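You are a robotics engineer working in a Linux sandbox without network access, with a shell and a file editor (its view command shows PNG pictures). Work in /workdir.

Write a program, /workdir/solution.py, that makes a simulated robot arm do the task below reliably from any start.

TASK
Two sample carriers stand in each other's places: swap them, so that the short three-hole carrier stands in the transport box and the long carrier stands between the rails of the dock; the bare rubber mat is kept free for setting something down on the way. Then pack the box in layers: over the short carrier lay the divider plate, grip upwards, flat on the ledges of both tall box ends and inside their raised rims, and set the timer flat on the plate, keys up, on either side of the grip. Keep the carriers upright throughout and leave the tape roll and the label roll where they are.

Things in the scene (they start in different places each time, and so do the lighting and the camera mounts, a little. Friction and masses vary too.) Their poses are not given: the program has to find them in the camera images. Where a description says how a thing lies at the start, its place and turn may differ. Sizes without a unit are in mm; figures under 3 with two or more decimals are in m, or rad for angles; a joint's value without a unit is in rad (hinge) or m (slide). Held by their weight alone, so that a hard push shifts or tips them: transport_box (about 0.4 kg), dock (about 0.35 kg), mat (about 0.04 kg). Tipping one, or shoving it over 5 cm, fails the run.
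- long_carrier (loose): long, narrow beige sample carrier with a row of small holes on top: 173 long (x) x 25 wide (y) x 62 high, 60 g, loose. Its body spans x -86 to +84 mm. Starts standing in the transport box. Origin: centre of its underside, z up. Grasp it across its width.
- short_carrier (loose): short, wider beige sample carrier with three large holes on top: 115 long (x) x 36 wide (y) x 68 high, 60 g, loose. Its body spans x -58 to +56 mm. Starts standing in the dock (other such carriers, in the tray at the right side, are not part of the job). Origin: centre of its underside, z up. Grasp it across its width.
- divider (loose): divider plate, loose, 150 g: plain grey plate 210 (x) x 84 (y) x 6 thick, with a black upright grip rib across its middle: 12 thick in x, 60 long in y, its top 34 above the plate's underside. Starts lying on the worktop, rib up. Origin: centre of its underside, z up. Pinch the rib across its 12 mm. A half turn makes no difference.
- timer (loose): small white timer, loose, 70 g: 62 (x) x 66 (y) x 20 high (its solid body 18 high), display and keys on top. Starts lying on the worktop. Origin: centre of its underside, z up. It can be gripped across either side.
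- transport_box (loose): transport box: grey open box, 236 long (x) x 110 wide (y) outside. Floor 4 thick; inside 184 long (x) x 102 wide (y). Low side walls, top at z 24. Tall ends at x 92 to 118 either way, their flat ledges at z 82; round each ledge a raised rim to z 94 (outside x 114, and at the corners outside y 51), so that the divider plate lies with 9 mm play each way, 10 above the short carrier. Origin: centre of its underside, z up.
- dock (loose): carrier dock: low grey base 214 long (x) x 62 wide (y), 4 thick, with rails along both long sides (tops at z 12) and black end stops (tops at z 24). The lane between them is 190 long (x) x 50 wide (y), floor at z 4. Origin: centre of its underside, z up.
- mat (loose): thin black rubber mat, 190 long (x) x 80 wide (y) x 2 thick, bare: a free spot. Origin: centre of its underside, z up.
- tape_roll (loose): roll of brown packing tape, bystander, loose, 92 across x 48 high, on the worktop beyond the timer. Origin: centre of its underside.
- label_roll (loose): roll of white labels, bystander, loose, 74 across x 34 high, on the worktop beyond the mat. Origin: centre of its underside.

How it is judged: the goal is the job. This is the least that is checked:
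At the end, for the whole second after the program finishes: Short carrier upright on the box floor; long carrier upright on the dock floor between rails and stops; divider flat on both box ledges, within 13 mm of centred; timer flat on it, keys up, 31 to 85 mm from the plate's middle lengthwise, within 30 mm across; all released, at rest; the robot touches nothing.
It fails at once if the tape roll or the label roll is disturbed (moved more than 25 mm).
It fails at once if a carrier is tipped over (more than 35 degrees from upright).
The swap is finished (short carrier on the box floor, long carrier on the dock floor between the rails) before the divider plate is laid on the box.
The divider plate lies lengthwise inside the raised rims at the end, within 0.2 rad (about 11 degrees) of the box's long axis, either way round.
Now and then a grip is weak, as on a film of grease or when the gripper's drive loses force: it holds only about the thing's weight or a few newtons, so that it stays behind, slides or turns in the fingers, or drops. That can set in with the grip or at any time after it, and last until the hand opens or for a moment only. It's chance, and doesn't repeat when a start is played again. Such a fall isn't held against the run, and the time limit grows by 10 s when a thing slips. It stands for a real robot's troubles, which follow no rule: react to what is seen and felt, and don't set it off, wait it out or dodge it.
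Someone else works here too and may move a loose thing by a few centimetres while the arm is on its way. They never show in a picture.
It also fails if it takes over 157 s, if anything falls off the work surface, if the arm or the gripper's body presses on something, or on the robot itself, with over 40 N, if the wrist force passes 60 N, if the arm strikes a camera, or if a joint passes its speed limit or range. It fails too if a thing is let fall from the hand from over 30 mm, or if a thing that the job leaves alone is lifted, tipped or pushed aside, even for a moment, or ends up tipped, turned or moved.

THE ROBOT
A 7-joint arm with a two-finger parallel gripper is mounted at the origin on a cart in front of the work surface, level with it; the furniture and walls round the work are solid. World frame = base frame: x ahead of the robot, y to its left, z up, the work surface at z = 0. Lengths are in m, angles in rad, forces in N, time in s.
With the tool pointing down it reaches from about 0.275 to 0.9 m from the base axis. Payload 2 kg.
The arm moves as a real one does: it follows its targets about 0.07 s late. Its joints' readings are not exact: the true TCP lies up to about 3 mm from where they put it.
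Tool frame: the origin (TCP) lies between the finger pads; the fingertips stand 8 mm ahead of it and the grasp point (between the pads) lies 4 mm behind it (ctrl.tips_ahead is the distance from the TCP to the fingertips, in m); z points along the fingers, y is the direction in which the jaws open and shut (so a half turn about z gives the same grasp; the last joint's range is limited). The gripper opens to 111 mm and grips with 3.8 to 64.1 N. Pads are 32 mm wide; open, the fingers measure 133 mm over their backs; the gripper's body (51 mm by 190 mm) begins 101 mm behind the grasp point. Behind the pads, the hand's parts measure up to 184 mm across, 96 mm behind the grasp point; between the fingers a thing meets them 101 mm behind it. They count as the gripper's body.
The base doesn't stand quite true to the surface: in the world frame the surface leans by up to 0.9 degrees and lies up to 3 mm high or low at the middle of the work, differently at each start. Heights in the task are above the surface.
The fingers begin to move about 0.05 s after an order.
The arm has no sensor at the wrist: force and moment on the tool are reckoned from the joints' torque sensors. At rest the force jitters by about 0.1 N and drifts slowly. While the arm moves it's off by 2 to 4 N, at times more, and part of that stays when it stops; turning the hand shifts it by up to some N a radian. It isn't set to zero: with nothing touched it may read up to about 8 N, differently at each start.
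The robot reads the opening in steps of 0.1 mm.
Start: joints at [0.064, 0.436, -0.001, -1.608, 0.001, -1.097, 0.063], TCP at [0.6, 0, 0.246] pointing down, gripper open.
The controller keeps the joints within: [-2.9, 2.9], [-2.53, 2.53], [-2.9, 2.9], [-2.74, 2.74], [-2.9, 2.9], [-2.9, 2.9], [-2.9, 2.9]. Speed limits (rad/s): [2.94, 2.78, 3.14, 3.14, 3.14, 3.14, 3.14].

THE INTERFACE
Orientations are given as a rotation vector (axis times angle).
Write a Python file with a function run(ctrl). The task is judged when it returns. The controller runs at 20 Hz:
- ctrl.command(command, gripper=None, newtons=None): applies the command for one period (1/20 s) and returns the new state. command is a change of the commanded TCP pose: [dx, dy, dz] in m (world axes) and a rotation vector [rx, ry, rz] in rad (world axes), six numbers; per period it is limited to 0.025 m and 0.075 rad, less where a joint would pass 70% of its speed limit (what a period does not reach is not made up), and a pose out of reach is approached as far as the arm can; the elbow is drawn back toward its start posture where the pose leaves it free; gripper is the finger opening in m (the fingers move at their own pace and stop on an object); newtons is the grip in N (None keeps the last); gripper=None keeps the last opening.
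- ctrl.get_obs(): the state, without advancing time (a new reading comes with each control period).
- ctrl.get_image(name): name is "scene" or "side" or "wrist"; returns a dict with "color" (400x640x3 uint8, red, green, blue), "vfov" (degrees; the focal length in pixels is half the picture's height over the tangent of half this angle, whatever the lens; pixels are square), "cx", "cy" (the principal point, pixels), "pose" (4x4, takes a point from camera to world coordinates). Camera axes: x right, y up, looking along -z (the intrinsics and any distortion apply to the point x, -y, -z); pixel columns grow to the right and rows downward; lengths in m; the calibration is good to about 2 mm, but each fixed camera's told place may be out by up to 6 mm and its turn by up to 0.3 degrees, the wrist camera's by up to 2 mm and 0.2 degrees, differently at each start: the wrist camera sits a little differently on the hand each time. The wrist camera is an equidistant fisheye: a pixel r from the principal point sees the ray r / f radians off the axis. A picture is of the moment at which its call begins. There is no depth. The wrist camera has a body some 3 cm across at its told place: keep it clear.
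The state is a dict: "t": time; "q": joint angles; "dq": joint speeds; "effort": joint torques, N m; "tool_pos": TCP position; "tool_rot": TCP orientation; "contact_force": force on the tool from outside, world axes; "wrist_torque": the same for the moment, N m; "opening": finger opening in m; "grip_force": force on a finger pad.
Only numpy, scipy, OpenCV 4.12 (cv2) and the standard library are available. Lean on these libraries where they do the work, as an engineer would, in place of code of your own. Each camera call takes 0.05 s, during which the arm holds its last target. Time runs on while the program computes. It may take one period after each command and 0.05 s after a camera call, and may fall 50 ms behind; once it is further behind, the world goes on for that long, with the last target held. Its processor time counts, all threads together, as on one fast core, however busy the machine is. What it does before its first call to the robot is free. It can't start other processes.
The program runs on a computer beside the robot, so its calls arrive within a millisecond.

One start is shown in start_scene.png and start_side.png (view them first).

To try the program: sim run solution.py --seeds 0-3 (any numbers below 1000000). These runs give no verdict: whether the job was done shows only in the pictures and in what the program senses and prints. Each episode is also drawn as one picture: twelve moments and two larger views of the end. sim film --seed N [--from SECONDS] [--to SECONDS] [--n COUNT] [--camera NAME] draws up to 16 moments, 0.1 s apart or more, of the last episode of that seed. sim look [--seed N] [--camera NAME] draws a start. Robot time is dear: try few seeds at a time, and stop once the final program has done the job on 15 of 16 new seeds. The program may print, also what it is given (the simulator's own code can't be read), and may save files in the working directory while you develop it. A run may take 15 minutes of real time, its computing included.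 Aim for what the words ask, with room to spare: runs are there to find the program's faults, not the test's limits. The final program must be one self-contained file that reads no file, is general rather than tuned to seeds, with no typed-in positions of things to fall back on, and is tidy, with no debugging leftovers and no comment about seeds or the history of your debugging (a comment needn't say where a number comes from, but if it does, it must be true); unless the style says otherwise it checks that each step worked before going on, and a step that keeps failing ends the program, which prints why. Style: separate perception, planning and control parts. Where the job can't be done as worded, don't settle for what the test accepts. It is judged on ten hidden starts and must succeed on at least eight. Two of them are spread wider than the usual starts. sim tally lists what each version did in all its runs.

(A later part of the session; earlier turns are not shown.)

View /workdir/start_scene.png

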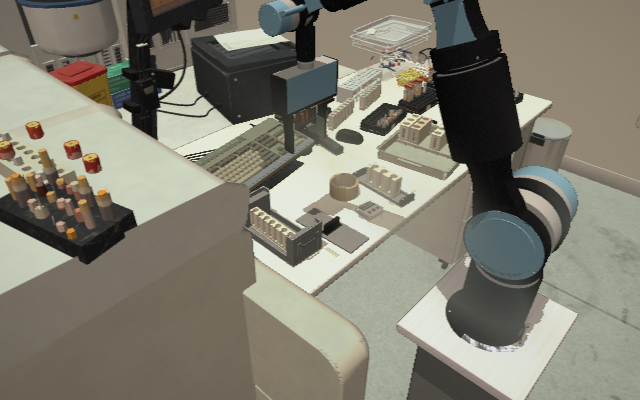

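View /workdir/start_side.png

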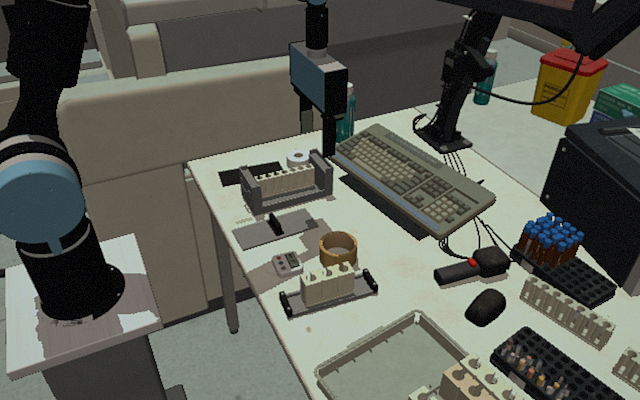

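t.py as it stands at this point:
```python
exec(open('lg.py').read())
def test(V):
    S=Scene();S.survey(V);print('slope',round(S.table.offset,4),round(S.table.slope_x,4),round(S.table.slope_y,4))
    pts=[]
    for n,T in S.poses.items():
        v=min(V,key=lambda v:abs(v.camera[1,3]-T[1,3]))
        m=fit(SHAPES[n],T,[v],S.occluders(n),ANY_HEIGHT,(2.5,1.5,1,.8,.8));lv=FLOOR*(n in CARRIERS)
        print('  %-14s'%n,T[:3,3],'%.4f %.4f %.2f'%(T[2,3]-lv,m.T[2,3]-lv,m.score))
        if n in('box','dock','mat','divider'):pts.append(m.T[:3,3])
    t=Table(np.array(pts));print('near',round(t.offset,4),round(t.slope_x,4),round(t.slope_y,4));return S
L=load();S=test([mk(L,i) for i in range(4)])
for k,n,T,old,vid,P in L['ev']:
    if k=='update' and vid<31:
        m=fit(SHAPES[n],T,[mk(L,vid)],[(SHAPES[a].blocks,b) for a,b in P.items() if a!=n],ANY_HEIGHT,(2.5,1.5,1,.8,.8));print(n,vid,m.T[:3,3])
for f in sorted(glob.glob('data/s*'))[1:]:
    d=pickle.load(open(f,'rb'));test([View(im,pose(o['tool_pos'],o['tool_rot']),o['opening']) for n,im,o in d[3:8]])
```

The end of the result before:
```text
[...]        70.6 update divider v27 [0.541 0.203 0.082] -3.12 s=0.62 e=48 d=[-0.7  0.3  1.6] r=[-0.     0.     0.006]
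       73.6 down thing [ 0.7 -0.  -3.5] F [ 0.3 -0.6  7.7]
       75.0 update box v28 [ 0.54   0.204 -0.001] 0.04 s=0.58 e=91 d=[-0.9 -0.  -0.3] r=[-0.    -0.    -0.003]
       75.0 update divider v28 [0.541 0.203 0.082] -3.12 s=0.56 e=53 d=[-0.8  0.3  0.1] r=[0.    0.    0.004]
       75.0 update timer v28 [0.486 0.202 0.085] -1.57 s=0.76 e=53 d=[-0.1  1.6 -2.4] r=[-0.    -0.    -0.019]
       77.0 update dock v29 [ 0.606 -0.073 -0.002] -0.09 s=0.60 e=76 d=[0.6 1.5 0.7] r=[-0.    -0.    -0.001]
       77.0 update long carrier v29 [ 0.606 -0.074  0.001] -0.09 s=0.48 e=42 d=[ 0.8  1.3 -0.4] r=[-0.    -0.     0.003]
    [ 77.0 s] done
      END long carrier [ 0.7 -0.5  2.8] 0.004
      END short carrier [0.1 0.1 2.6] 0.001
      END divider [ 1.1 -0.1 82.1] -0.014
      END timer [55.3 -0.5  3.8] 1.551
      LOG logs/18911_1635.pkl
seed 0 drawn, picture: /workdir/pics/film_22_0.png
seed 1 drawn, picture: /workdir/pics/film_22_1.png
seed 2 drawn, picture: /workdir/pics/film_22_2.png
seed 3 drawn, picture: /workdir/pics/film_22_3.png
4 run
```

```bash
cd /workdir; python3 -c "
exec(open('lg.py').read())
L=load('logs/18921_1630.pkl')
for a,b in ((13.6,14.8),(33.3,34.8),(64.6,65.8),(77.8,79.5)): ticks(L,a,b);print()
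show(L,[6,13,23,27,28,29])
L=load('logs/18911_1635.pkl');ticks(L,67,67.1);ticks(L,70.5,70.6);ticks(L,72.9,74)"
```

View /workdir/m.png

View /workdir/pics/film_22_1.png

```text
13.62 [627.8 326.8  79.3] tgt [627.3 327.1  74.1] F [ 0.7 -3.6 -1.9] op 62.0 gf 0.0
13.68 [627.5 326.6  75.3] tgt [627.3 327.1  70.8] F [ 0.9 -3.6 -1.6] op 62.0 gf 0.0
13.72 [627.3 326.5  71.5] tgt [627.3 327.1  67.6] F [ 0.5 -3.  -2.4] op 62.0 gf 0.0
13.78 [627.2 326.4  68. ] tgt [627.3 327.1  64.9] F [ 1.2 -3.1 -2.9] op 62.0 gf 0.0
13.82 [627.2 326.4  65. ] tgt [627.3 327.1  62.5] F [ 1.3 -3.  -3. ] op 62.0 gf 0.0
13.88 [627.2 326.3  62.5] tgt [627.3 327.1  60.7] F [ 1.  -2.8 -2.9] op 62.0 gf 0.0
13.93 [627.2 326.3  60.6] tgt [627.3 327.1  59.5] F [ 0.5 -2.9 -3.4] op 62.0 gf 0.0
13.97 [627.2 326.3  59.4] tgt [627.3 327.1  58.8] F [ 0.6 -2.9 -2.9] op 62.0 gf 0.0
14.03 [627.3 326.3  58.7] tgt [627.3 327.1  58.5] F [ 0.7 -3.1 -3. ] op 62.0 gf 0.0
14.07 [627.4 326.4  58.5] tgt [627.3 327.1  58.4] F [ 0.5 -2.8 -2.6] op 62.0 gf 0.0
14.12 [627.5 326.4  58.5] tgt [627.3 327.1  58.4] F [ 0.6 -2.9 -2.6] op 62.0 gf 0.0
14.18 [627.5 326.4  58.5] tgt [627.3 327.1  58.4] F [ 0.6 -3.  -2.6] op 62.0 gf 0.0
14.22 [627.5 326.5  58.6] tgt [627.3 327.1  58.4] F [ 0.8 -2.6 -2. ] op 55.8 gf 0.2
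14.28 [627.5 326.6  58.6] tgt [627.3 327.1  58.4] F [ 0.6 -2.5 -2. ] op 44.0 gf 0.2
14.32 [627.5 326.7  58.6] tgt [627.3 327.1  58.4] F [ 0.8 -2.6 -1.9] op 38.2 gf 14.4
14.38 [627.5 326.7  58.6] tgt [627.3 327.1  58.4] F [ 0.7 -2.9 -1.9] op 38.2 gf 14.4
14.43 [627.5 326.7  58.6] tgt [627.3 327.1  58.4] F [ 0.8 -3.  -2.1] op 38.2 gf 14.4
14.47 [627.5 326.7  58.6] tgt [627.3 327.1  58.5] F [ 0.7 -3.  -2.1] op 38.2 gf 14.4
14.53 [627.5 326.7  58.6] tgt [627.3 327.1  59.2] F [ 0.6 -3.  -2.1] op 38.2 gf 14.4
14.57 [627.4 326.7  58.7] tgt [627.3 327.1  60.8] F [ 0.7 -2.7 -3.5] op 38.2 gf 14.3
14.62 [626.9 326.6  59.5] tgt [627.3 327.1  63.6] F [ 0.8 -2.5 -4. ] op 38.2 gf 14.3
14.68 [626.2 326.3  61.3] tgt [627.3 327.1  67.8] F [ 0.6 -2.6 -4.4] op 38.2 gf 14.3
14.72 [625.8 326.2  64.8] tgt [627.3 327.1  73.3] F [ 0.8 -3.2 -4.3] op 38.2 gf 14.3
14.78 [625.8 326.4  70.1] tgt [627.3 327.1  80.1] F [ 0.5 -3.5 -4.7] op 38.2 gf 14.3

33.33 [624.5 325.2  48.4] tgt [624.4 325.2  47.5] F [-0.7 -4.  -1.3] op 25.0 gf 9.6
33.38 [624.5 325.2  48. ] tgt [624.4 325.2  47. ] F [-0.8 -4.3 -1.5] op 25.0 gf 9.6
33.42 [624.5 325.2  47.5] tgt [624.4 325.2  46.6] F [-0.7 -4.1 -1.7] op 25.0 gf 9.6
33.48 [624.5 325.2  47.1] tgt [624.4 325.2  46.1] F [-0.8 -4.2 -1.8] op 25.0 gf 9.6
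33.52 [624.5 325.2  46.7] tgt [624.4 325.2  45.7] F [-1.1 -3.8 -1.7] op 25.0 gf 9.6
33.58 [624.5 325.2  46.2] tgt [624.4 325.2  45.2] F [-1.  -4.1 -1.6] op 25.0 gf 9.6
33.62 [624.5 325.2  45.7] tgt [624.4 325.2  44.8] F [-1.1 -4.1 -1.7] op 25.0 gf 9.6
33.67 [624.5 325.2  45.3] tgt [624.4 325.2  44.3] F [-0.9 -4.1 -1.9] op 25.0 gf 9.6
33.73 [624.5 325.2  44.8] tgt [624.4 325.2  43.9] F [-0.8 -4.1 -1.8] op 25.0 gf 9.6
33.77 [624.5 325.2  44.4] tgt [624.4 325.2  43.4] F [-0.7 -4.  -1.9] op 25.0 gf 9.6
33.83 [624.5 325.2  44. ] tgt [624.4 325.2  43. ] F [-1.  -3.9 -0.4] op 25.0 gf 9.6
33.88 [624.6 325.2  43.6] tgt [624.4 325.2  42.5] F [-1.  -4.  -0.4] op 25.0 gf 9.6
33.92 [624.7 325.3  43.2] tgt [624.4 325.2  42.1] F [-1.  -3.8 -0.4] op 25.0 gf 9.6
33.98 [624.8 325.3  42.8] tgt [624.4 325.2  41.6] F [-0.6 -4.  -0.5] op 25.0 gf 9.6
34.02 [624.8 325.4  42.4] tgt [624.4 325.2  41.2] F [-0.4 -4.  -0.5] op 25.0 gf 9.6
34.08 [624.7 325.4  41.9] tgt [624.4 325.2  40.7] F [-0.4 -4.  -0.4] op 25.0 gf 9.6
34.12 [624.7 325.4  41.4] tgt [624.4 325.2  40.3] F [-0.3 -3.9 -0.5] op 25.0 gf 9.6
34.17 [624.6 325.3  40.9] tgt [624.4 325.2  39.8] F [-0.4 -3.7 -0.4] op 25.0 gf 9.6
34.23 [624.6 325.3  40.4] tgt [624.4 325.2  39.4] F [-0.3 -3.7 -0.3] op 25.0 gf 9.6
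34.27 [624.6 325.2  39.9] tgt [624.4 325.2  38.9] F [-0.4 -3.8 -0. ] op 25.0 gf 9.6
34.33 [624.5 325.2  39.5] tgt [624.4 325.2  38.5] F [-0.4 -4.  -0.1] op 25.0 gf 9.6
34.38 [624.5 325.2  39. ] tgt [624.4 325.2  38.5] F [-0.4 -4.1 -0.1] op 25.0 gf 9.6
34.42 [624.3 325.   38.6] tgt [624.4 325.2  38.5] F [-0.6 -4.4 -1.2] op 31.2 gf 0.0
34.48 [624.2 324.9  38.5] tgt [624.4 325.2  38.5] F [-0.5 -4.3 -1.2] op 42.3 gf 0.0
34.52 [624.2 324.9  38.5] tgt [624.4 325.2  38.5] F [-0.5 -4.3 -1.2] op 47.9 gf 0.0
34.58 [624.2 324.9  38.5] tgt [624.4 325.2  38.5] F [-0.5 -4.4 -1. ] op 49.9 gf 0.0
34.62 [624.2 324.9  38.5] tgt [624.4 325.2  38.5] F [-0.5 -4.4 -0.9] op 50.6 gf 0.0
34.67 [624.2 325.   38.5] tgt [624.4 325.2  38.5] F [-0.6 -4.4 -1. ] op 50.9 gf 0.0
34.73 [624.2 325.   38.5] tgt [624.4 325.2  38.5] F [-0.5 -4.5 -1.1] op 51.0 gf 0.0
34.77 [624.3 325.   38.5] tgt [624.4 325.2  38.5] F [-0.4 -4.4 -1.1] op 51.0 gf 0.0

64.62 [548.9  13.1 110.6] tgt [548.7  13.2 109.4] F [-5.6 -2.9 -2.5] op 12.0 gf 14.9
64.67 [548.8  13.1 110.1] tgt [548.7  13.2 109. ] F [-5.5 -2.8 -2.7] op 12.0 gf 14.9
64.72 [548.8  13.1 109.6] tgt [548.7  13.2 108.5] F [-5.4 -2.7 -2.5] op 12.0 gf 14.9
64.78 [548.8  13.1 109.1] tgt [548.7  13.2 108.1] F [-5.6 -2.8 -2.5] op 12.0 gf 14.9
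64.83 [548.8  13.1 108.7] tgt [548.7  13.2 107.6] F [-5.3 -2.6 -2.3] op 12.0 gf 14.9
64.88 [548.8  13.1 108.3] tgt [548.7  13.2 107.2] F [-5.4 -2.6 -2.3] op 12.0 gf 14.9
64.92 [548.8  13.1 107.9] tgt [548.7  13.2 106.7] F [-5.5 -2.6 -2.3] op 12.0 gf 14.9
64.97 [548.8  13.1 107.5] tgt [548.7  13.2 106.3] F [-5.4 -2.4 -2.2] op 12.0 gf 14.9
65.03 [548.8  13.1 107. ] tgt [548.7  13.2 105.8] F [-5.5 -2.5 -2. ] op 12.0 gf 14.9
65.08 [548.9  13.1 106.6] tgt [548.7  13.2 105.4] F [-5.3 -2.4 -2.1] op 12.0 gf 14.9
65.12 [548.9  13.1 106.3] tgt [548.7  13.2 104.9] F [-5.4 -2.2 -1.9] op 12.0 gf 15.0
65.17 [548.9  13.1 105.9] tgt [548.7  13.2 104.5] F [-5.1 -1.9 -0.7] op 12.0 gf 15.0
65.22 [549.   13.1 105.6] tgt [548.7  13.2 104. ] F [-4.9 -1.8  0.7] op 12.0 gf 15.0
65.28 [549.1  13.1 105.3] tgt [548.7  13.2 103.6] F [-5.1 -1.9  1. ] op 12.0 gf 15.0
65.33 [549.2  13.1 104.9] tgt [548.7  13.2 104. ] F [-4.5 -1.5  1.3] op 12.0 gf 15.1
65.38 [549.2  13.1 104.7] tgt [548.7  13.2 104. ] F [-4.4 -1.7  1.4] op 12.0 gf 15.1
65.42 [549.   13.1 104.4] tgt [548.7  13.2 104. ] F [-5.2 -2.1 -0.6] op 18.3 gf 0.0
65.47 [548.7  13.  104.1] tgt [548.7  13.2 104. ] F [-5.6 -1.9 -0.6] op 29.4 gf 0.0
65.53 [548.5  13.  103.8] tgt [548.7  13.2 104. ] F [-5.4 -2.1 -0.6] op 35.0 gf 0.0
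65.58 [548.4  13.  103.6] tgt [548.7  13.2 104. ] F [-5.6 -2.  -0.8] op 37.0 gf 0.0
65.62 [548.4  13.  103.6] tgt [548.7  13.2 104. ] F [-5.6 -1.9 -0.6] op 37.6 gf 0.0
65.67 [548.5  13.  103.7] tgt [548.7  13.2 104. ] F [-5.6 -1.9 -0.7] op 37.8 gf 0.0
65.72 [548.5  13.  103.9] tgt [548.7  13.2 104. ] F [-5.6 -1.9 -0.7] op 37.9 gf 0.0
65.78 [548.6  13.1 104.1] tgt [548.7  13.2 104. ] F [-5.9 -2.1 -0.7] op 37.9 gf 0.0

77.83 [492.3   6.9 104.4] tgt [492.    6.9 104. ] F [ 0.4 -2.9 -1.6] op 62.0 gf 13.9
77.88 [492.3   6.9 104.4] tgt [492.    6.9 103.5] F [ 0.4 -3.  -1.5] op 62.0 gf 13.9
77.92 [492.1   6.9 104.2] tgt [492.    6.9 103.1] F [ 0.4 -2.9 -1.6] op 62.0 gf 13.9
77.97 [491.9   6.8 103.8] tgt [492.    6.9 102.6] F [ 0.4 -3.  -1.6] op 62.0 gf 13.9
78.03 [491.7   6.8 103.3] tgt [492.    6.9 102.2] F [ 0.4 -3.2 -1.6] op 62.0 gf 13.9
78.08 [491.8   6.8 102.7] tgt [492.    6.9 101.7] F [ 0.5 -3.3 -1.6] op 62.0 gf 13.9
78.12 [491.8   6.8 102.1] tgt [492.    6.9 101.3] F [ 0.3 -3.3 -1.7] op 62.0 gf 13.9
78.17 [491.8   6.8 101.7] tgt [492.    6.9 100.8] F [ 0.4 -3.6 -1.5] op 62.0 gf 13.9
78.22 [491.9   6.8 101.2] tgt [492.    6.9 100.4] F [ 0.5 -3.6 -1.6] op 62.0 gf 13.9
78.28 [491.9   6.8 100.8] tgt [492.    6.9  99.9] F [ 0.3 -3.3  0.3] op 62.0 gf 13.9
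78.33 [492.    6.9 100.4] tgt [492.    6.9  99.5] F [ 0.1 -3.1  0.8] op 62.0 gf 13.9
78.38 [492.1   6.9 100.1] tgt [492.    6.9  99. ] F [ 0.1 -3.3  0.8] op 62.0 gf 13.9
78.42 [492.2   6.9  99.7] tgt [492.    6.9  98.6] F [ 0.1 -3.3  1.1] op 62.0 gf 13.9
78.47 [492.3   6.9  99.2] tgt [492.    6.9  98.1] F [ 0.3 -3.4  1.1] op 62.0 gf 13.9
78.53 [492.3   6.9  98.8] tgt [492.    6.9  97.7] F [ 0.3 -3.2  1.2] op 62.0 gf 13.9
78.58 [492.3   6.9  98.3] tgt [492.    6.9  97.2] F [ 0.5 -2.9  1. ] op 62.0 gf 13.9
78.62 [492.2   6.9  97.8] tgt [492.    6.9  96.8] F [ 0.6 -2.9  0.9] op 62.0 gf 13.9
78.67 [492.2   6.9  97.4] tgt [492.    6.9  96.3] F [ 0.3 -2.7  6.4] op 62.0 gf 16.6
78.72 [492.5   6.7  97.3] tgt [492.    6.9  96.8] F [ 0.2 -3.1 11.3] op 62.0 gf 15.3
78.78 [492.8   6.6  97.4] tgt [492.    6.9  96.8] F [ 0.7 -3.3  2.3] op 62.0 gf 12.1
78.83 [492.7   6.9  97.4] tgt [492.    6.9  96.8] F [ 0.6 -1.5  3.7] op 68.2 gf 2.3
78.88 [492.7   7.2  97.4] tgt [492.    6.9  96.8] F [ 0.5 -1.9  3.4] op 79.3 gf 2.1
78.92 [492.6   7.3  97.4] tgt [492.    6.9  96.8] F [ 0.7 -0.7  4.5] op 84.9 gf 2.7
78.97 [492.6   7.5  97.4] tgt [492.    6.9  96.8] F [ 0.6 -0.2  4.9] op 86.9 gf 2.9
79.03 [492.6   7.5  97.4] tgt [492.    6.9  96.8] F [0.4 0.1 5.2] op 87.6 gf 3.1
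79.08 [492.7   7.5  97.4] tgt [492.    6.9  96.8] F [0.3 0.1 5.5] op 87.8 gf 3.2
79.12 [492.7   7.5  97.4] tgt [492.    6.9  96.8] F [0.2 0.1 5.8] op 88.0 gf 3.3
79.17 [492.7   7.5  97.4] tgt [492.    6.9  96.8] F [0.1 0.2 5.7] op 88.0 gf 3.3
79.22 [492.7   7.5  97.4] tgt [492.    6.9  97. ] F [-0.1  0.   5.4] op 88.0 gf 3.2
79.28 [492.6   7.5  97.5] tgt [492.    6.9  98.7] F [ 1.2 -1.8  0.2] op 88.0 gf 0.6
79.33 [492.    7.   97.9] tgt [492.    6.9 102.3] F [ 1.6 -2.7 -1.5] op 88.0 gf 0.0
79.38 [490.8   6.6  99.7] tgt [492.    6.9 108. ] F [ 1.8 -2.7 -2.3] op 88.0 gf 0.0
79.42 [490.    6.4 103.9] tgt [492.    6.9 115.4] F [ 1.3 -2.9 -2.9] op 88.0 gf 0.0
79.47 [490.    6.4 110.8] tgt [492.    6.9 123.6] F [ 0.9 -3.3 -1.8] op 88.0 gf 0.0

67.03 [509.3  59.9 141.2] tgt [507.9  59.5 142.2] F [ 0.2 -0.1 -0. ] op 62.1 gf 14.9
67.08 [509.2  59.9 144.4] tgt [507.9  59.5 144.4] F [ 0.2  0.  -0. ] op 62.1 gf 14.9
70.53 [484.  202.4 148.7] tgt [483.5 202.5 148. ] F [ 2.1  0.  -0.4] op 61.9 gf 15.0
70.58 [484.  202.4 148.7] tgt [483.5 202.5 148. ] F [ 1.9  0.1 -0.4] op 61.9 gf 15.0
72.93 [486.1 203.  108.8] tgt [485.5 203.  107. ] F [ 0.3 -0.2  1.1] op 61.9 gf 15.0
72.98 [486.1 203.  108.1] tgt [485.5 203.  106.6] F [0.7 0.2 1. ] op 61.9 gf 15.0
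73.03 [486.  203.  107.6] tgt [485.5 203.  106.1] F [ 0.8 -0.1  0.7] op 61.9 gf 15.0
73.08 [486. 203. 107.] tgt [485.5 203.  105.7] F [ 1.1 -0.   0.6] op 61.9 gf 15.0
73.13 [486.  203.  106.5] tgt [485.5 203.  105.2] F [ 0.9 -0.2  0.4] op 61.9 gf 15.0
73.18 [486.  203.  106.1] tgt [485.5 203.  104.8] F [ 1.  -0.2  0.4] op 61.9 gf 15.0
73.23 [486.  203.  105.6] tgt [485.5 203.  104.3] F [ 0.7 -0.2  0.4] op 61.9 gf 15.0
73.28 [486.  203.  105.2] tgt [485.5 203.  103.9] F [ 0.7 -0.5  0.5] op 61.9 gf 15.0
73.33 [486.  203.  104.7] tgt [485.5 203.  103.4] F [ 0.7 -0.5  0.4] op 61.9 gf 15.0
73.38 [486.  203.  104.3] tgt [485.5 203.  103. ] F [ 0.6 -0.6  0.2] op 61.9 gf 15.0
73.43 [486.  203.  103.8] tgt [485.5 203.  102.5] F [ 0.6 -0.9  0.3] op 61.9 gf 15.0
73.48 [486.  203.  103.4] tgt [485.5 203.  102.1] F [ 0.8 -0.8  0.4] op 61.9 gf 15.0
73.53 [486.  203.  102.9] tgt [485.5 203.  101.6] F [ 0.8 -0.7  2.8] op 61.9 gf 15.0
73.58 [486.1 203.  102.6] tgt [485.5 203.  101.2] F [ 0.3 -0.6  7.6] op 61.9 gf 15.0
73.63 [486.2 203.  102.5] tgt [485.5 203.  101.6] F [ 0.3 -0.6  7.7] op 61.9 gf 15.0
73.68 [486.2 203.  102.4] tgt [485.5 203.  101.6] F [ 0.3 -0.2  7.8] op 61.9 gf 15.0
73.73 [486.2 203.  102.1] tgt [485.5 203.  101.6] F [ 1.1 -0.4  1.6] op 68.2 gf 0.0
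73.78 [486.  202.9 101.9] tgt [485.5 203.  101.6] F [ 0.9 -0.4  1.4] op 79.3 gf 0.0
73.83 [485.8 202.8 101.7] tgt [485.5 203.  101.6] F [ 1.  -0.2  1.2] op 84.9 gf 0.0
73.88 [485.6 202.8 101.5] tgt [485.5 203.  101.6] F [ 0.9 -0.3  1.1] op 87.0 gf 0.0
73.93 [485.6 202.7 101.5] tgt [485.5 203.  101.6] F [ 0.9 -0.4  0.9] op 87.6 gf 0.0
73.98 [485.6 202.8 101.5] tgt [485.5 203.  101.6] F [ 1.  -0.3  1. ] op 87.8 gf 0.0
```

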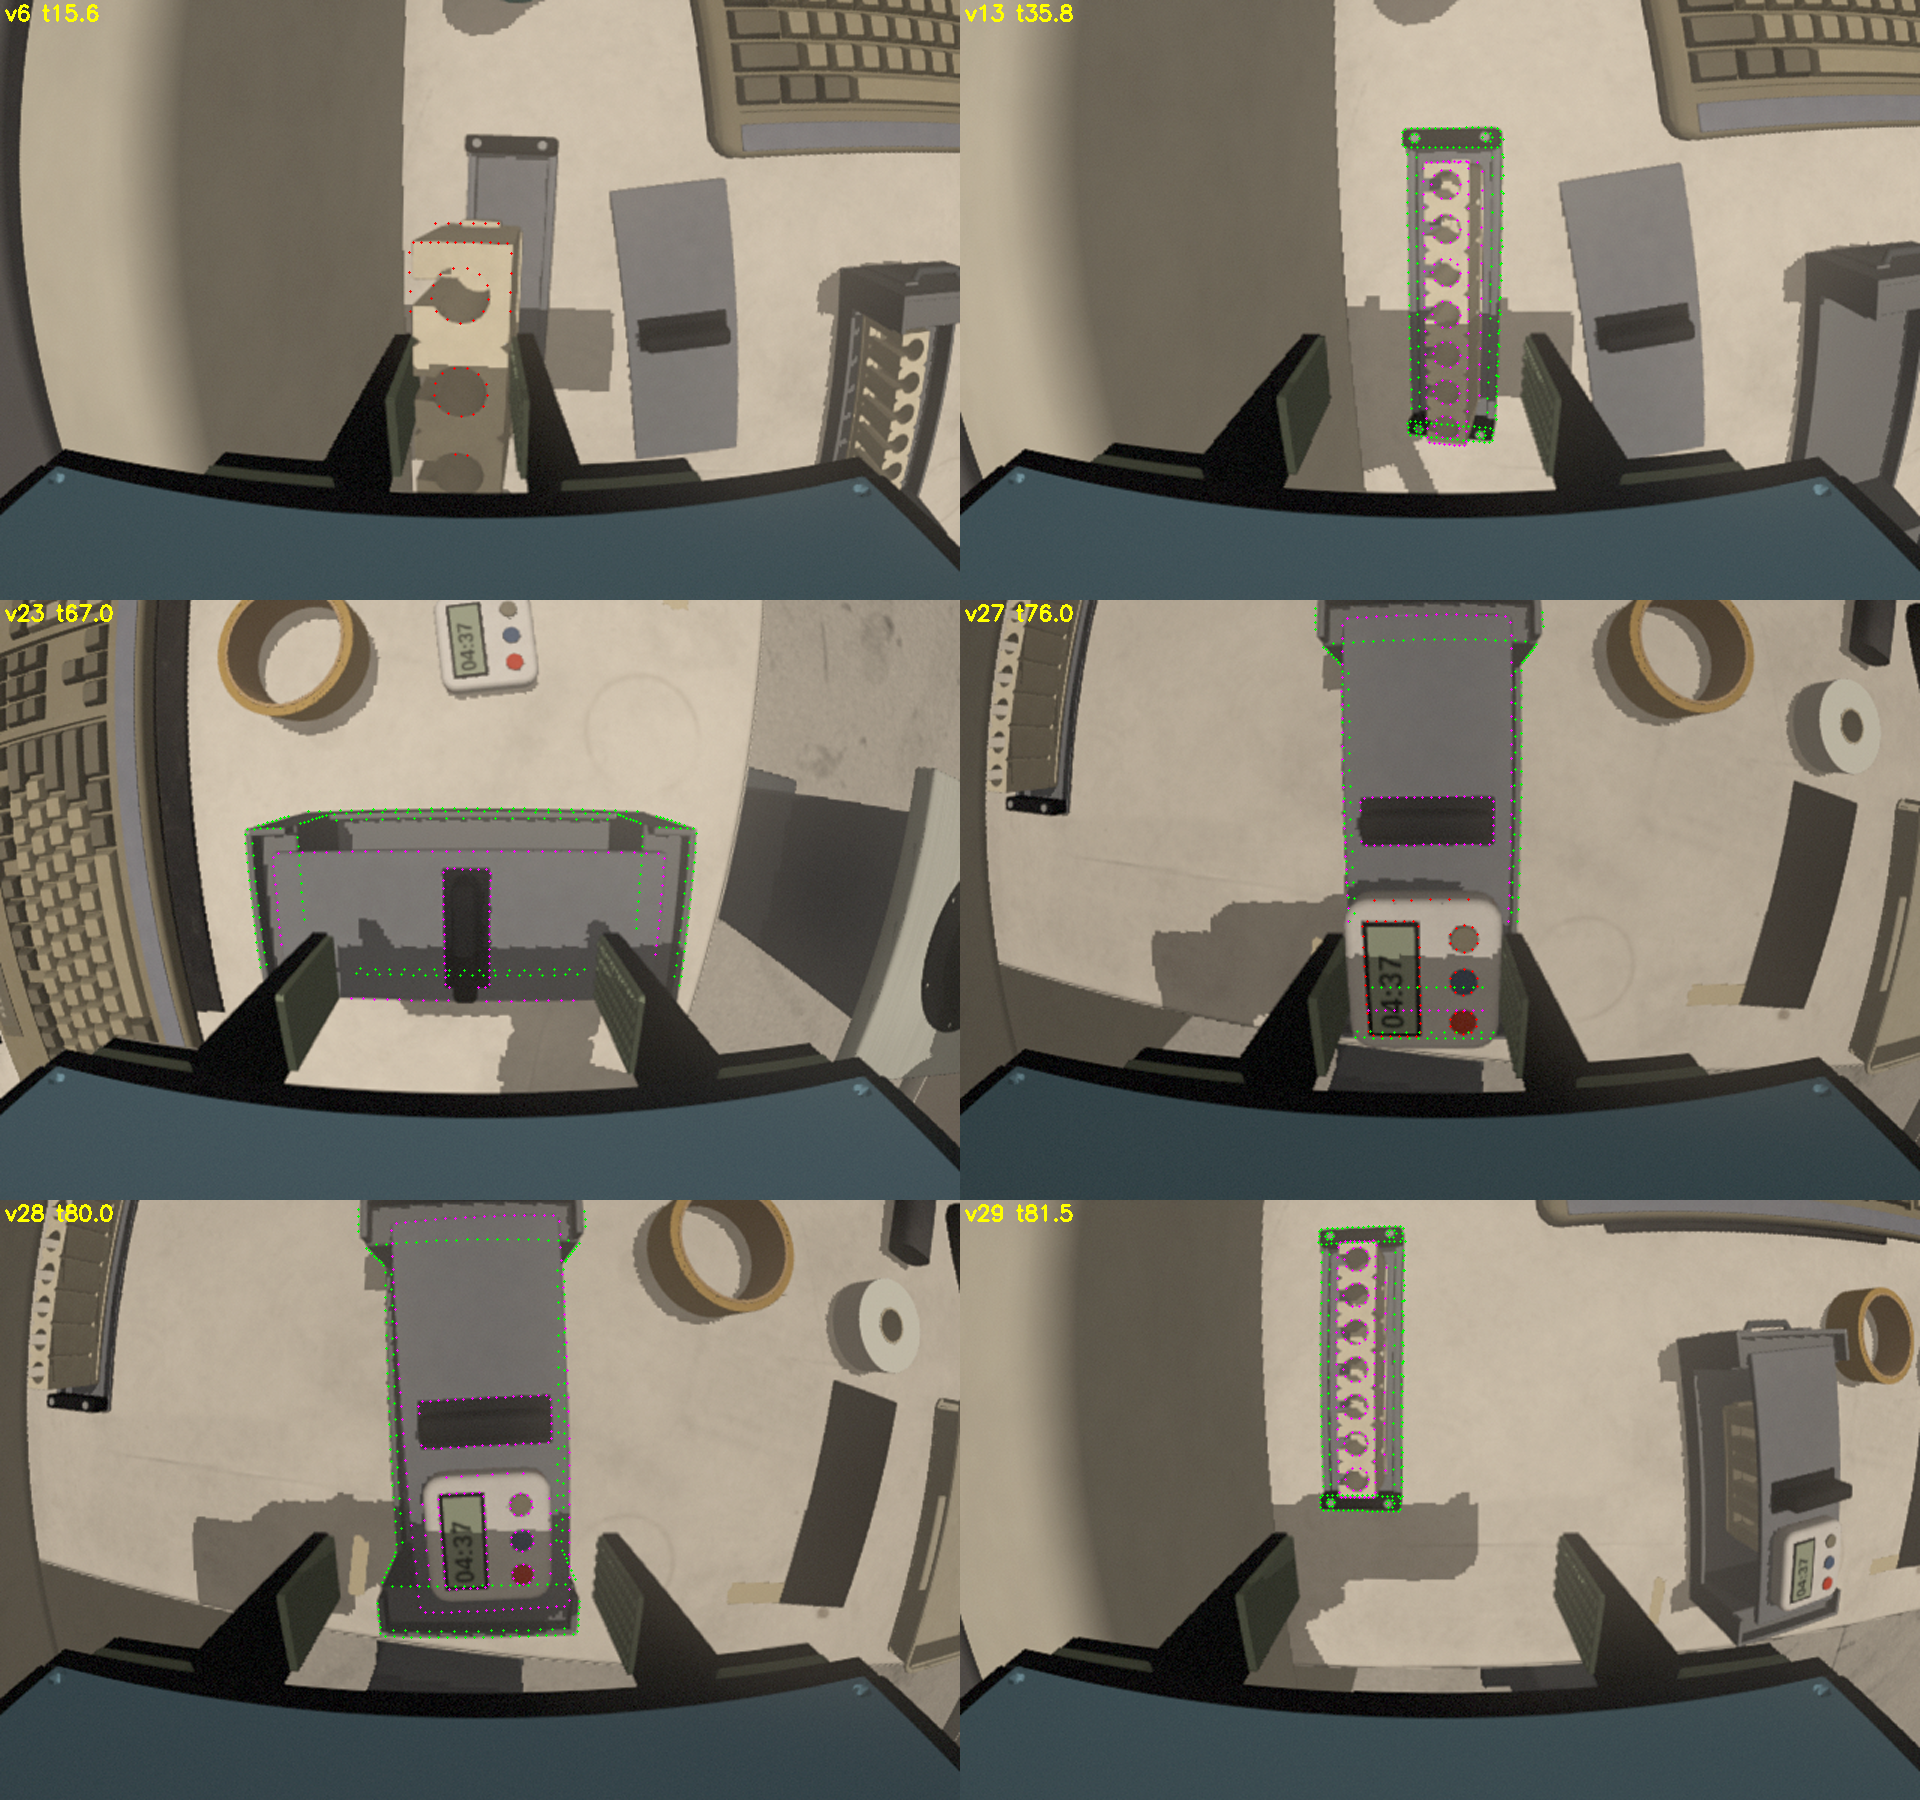

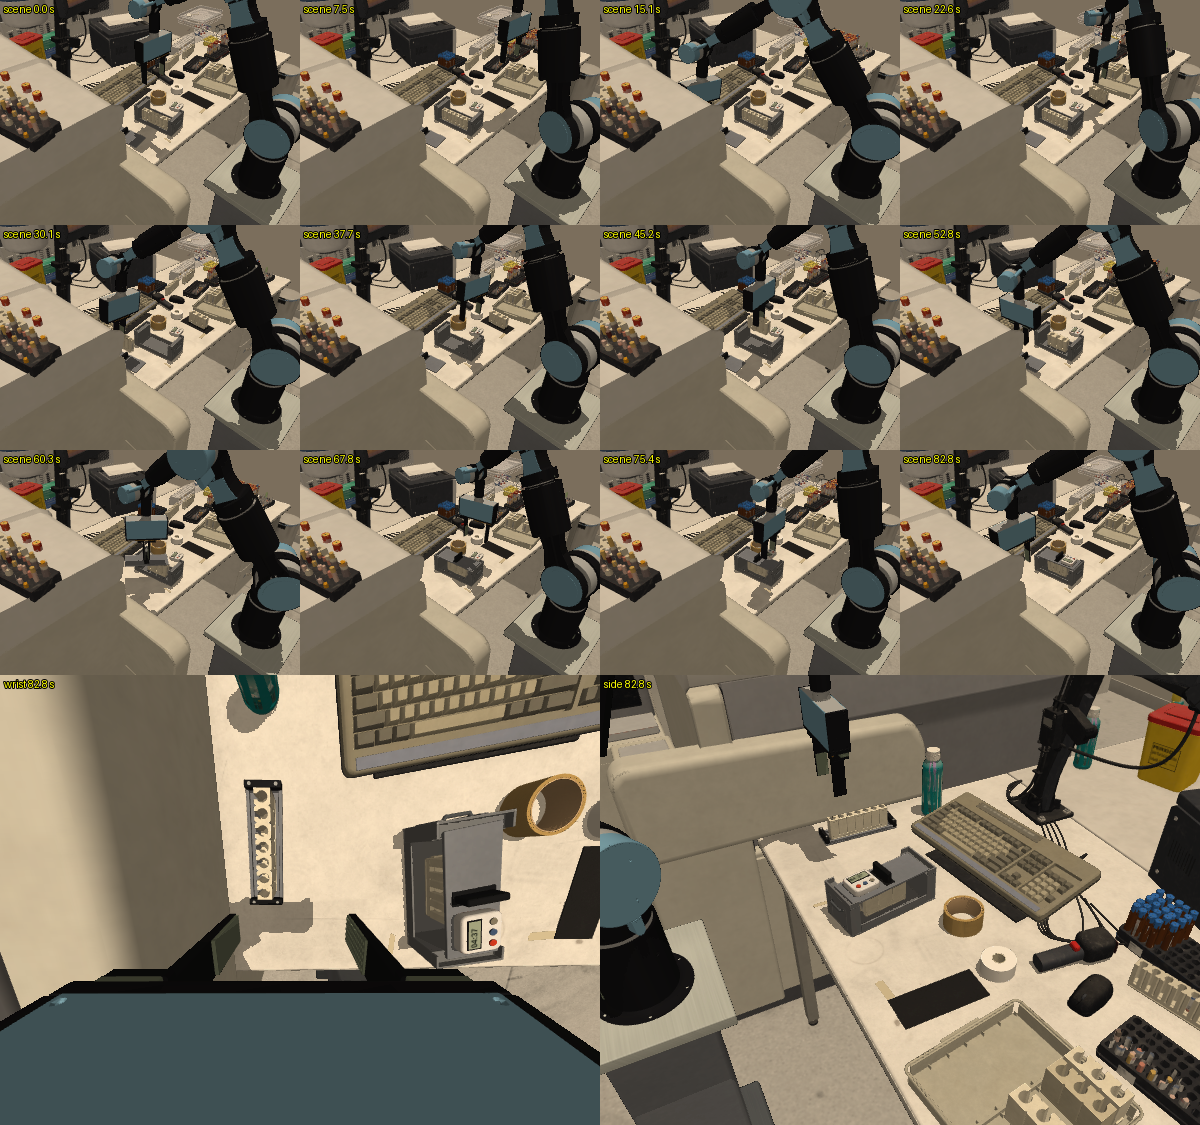

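```bash
cd /workdir; cat > t.py <<'E'
exec(open('lg.py').read())
Ls=[load(f) for f in sorted(glob.glob('logs/*'))[1:]]
def mkT(zk,zd,det):
    return Shape([block(-31, 31, -33, 33, 0, 18)],[rectangle(1, 23, -25, 25, zd, DARK, 4),*[circle(-16.7, y, zk, 5.5, DARK, 10) for y in (-18.2, 0, 18.2)]],det,period=2*np.pi)
for lab,sh in dict(a=SHAPES['timer'],b=mkT(19.5,18.5,[]),c=mkT(19.5,18.5,[rectangle(-31,31,-33,33,1,step=6,corner=9)]),d=mkT(20,19,[rectangle(-31,31,-33,33,2,step=6,corner=9),rectangle(-30,30,-32,32,17,step=10,corner=9)])).items():
  print(lab)
  for L in Ls:
    for k,n,T,old,vid,P in L['ev']:
        if k=='hand' and n=='timer':
            v=mk(L,vid);SHAPES['timer']=sh;m=find_in_hand(n,relative(v.tool,old),v);d=relative(v.tool,m.T)@np.linalg.inv(relative(v.tool,old))
            print('  ',(d[:3,3]*1e3).round(1),rotvec_of(d).round(3),round(m.score,2))
I=[]
for L in Ls:
    for k,n,T,old,vid,P in L['ev']:
        if k=='hand' and n=='timer':
            v=mk(L,vid);a=cv2.resize((255*(v.rgb[...,::-1]/255.)**.7).astype(np.uint8),None,fx=3,fy=3,interpolation=cv2.INTER_CUBIC)
            for u in v.project(apply(old,sh.edges[:,:3])): cv2.circle(a,tuple(((u+.5)*3-.5).round().astype(int)),1,(0,0,255),-1)
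            I.append(a[540:960,720:1160])
cv2.imwrite('m.png',np.vstack([np.hstack(I[:4]),np.hstack(I[4:8])]))
E
python3 t.py
```

View /workdir/m.png

```text
a
   [-0.7  1.1  1.9] [ 0.003 -0.034 -0.003] 0.77
   [-0.8  1.1  2. ] [ 0.002 -0.032 -0.004] 0.78
   [-1.7  1.1  2.2] [-0.001 -0.054 -0.003] 0.75
   [-1.6  1.2  6.9] [-0.001 -0.038  0.002] 0.75
   [0.6 1.3 0.3] [-0.     0.049  0.002] 0.78
   [0.5 1.3 0.3] [0.    0.044 0.002] 0.75
   [-0.6 -0.7  2.2] [ 0.001 -0.036 -0.001] 0.79
   [-0.9 -0.8  2.7] [ 0.001 -0.042 -0.003] 0.79
b
   [-0.7  1.1  1.8] [ 0.003 -0.033 -0.004] 0.83
   [-0.7  1.1  1.8] [ 0.002 -0.032 -0.004] 0.83
   [-1.5  1.1  2. ] [-0.001 -0.054 -0.003] 0.81
   [-1.5  1.2  6.7] [-0.001 -0.038  0.002] 0.81
   [0.6 1.3 0.2] [-0.     0.048  0.002] 0.8
   [0.6 1.3 0.2] [0.    0.043 0.002] 0.76
   [-0.6 -0.7  2.1] [ 0.001 -0.036 -0.001] 0.82
   [-0.8 -0.8  2.5] [ 0.001 -0.042 -0.003] 0.82
c
   [-0.1  1.2  0.8] [ 0.002 -0.016 -0.003] 0.75
   [-0.1  1.1  1. ] [ 0.002 -0.017 -0.004] 0.79
   [-0.9  1.1  1. ] [-0.001 -0.035 -0.003] 0.75
   [-0.8  1.2  5.5] [-0.001 -0.015  0.002] 0.76
   [-0.3  1.3  1.8] [0.    0.02  0.002] 0.76
   [0.1 1.3 0.9] [0.001 0.029 0.001] 0.69
   [-0.2 -0.7  1.5] [ 0.001 -0.024 -0.001] 0.76
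   [-0.5 -0.8  2. ] [ 0.001 -0.033 -0.003] 0.78
d
   [0.  1.2 1.1] [ 0.002 -0.013 -0.003] 0.73
   [-0.   1.1  1.3] [ 0.002 -0.014 -0.004] 0.76
   [-0.8  1.1  1.4] [-0.001 -0.032 -0.003] 0.73
   [-0.6  1.2  5.7] [-0.001 -0.012  0.002] 0.75
   [-0.1  1.3  2. ] [0.    0.026 0.002] 0.74
   [0.2 1.3 1.2] [0.    0.031 0.001] 0.67
   [-0.1 -0.7  1.8] [ 0.001 -0.021 -0.001] 0.73
   [-0.4 -0.8  2.3] [ 0.001 -0.03  -0.003] 0.76
```

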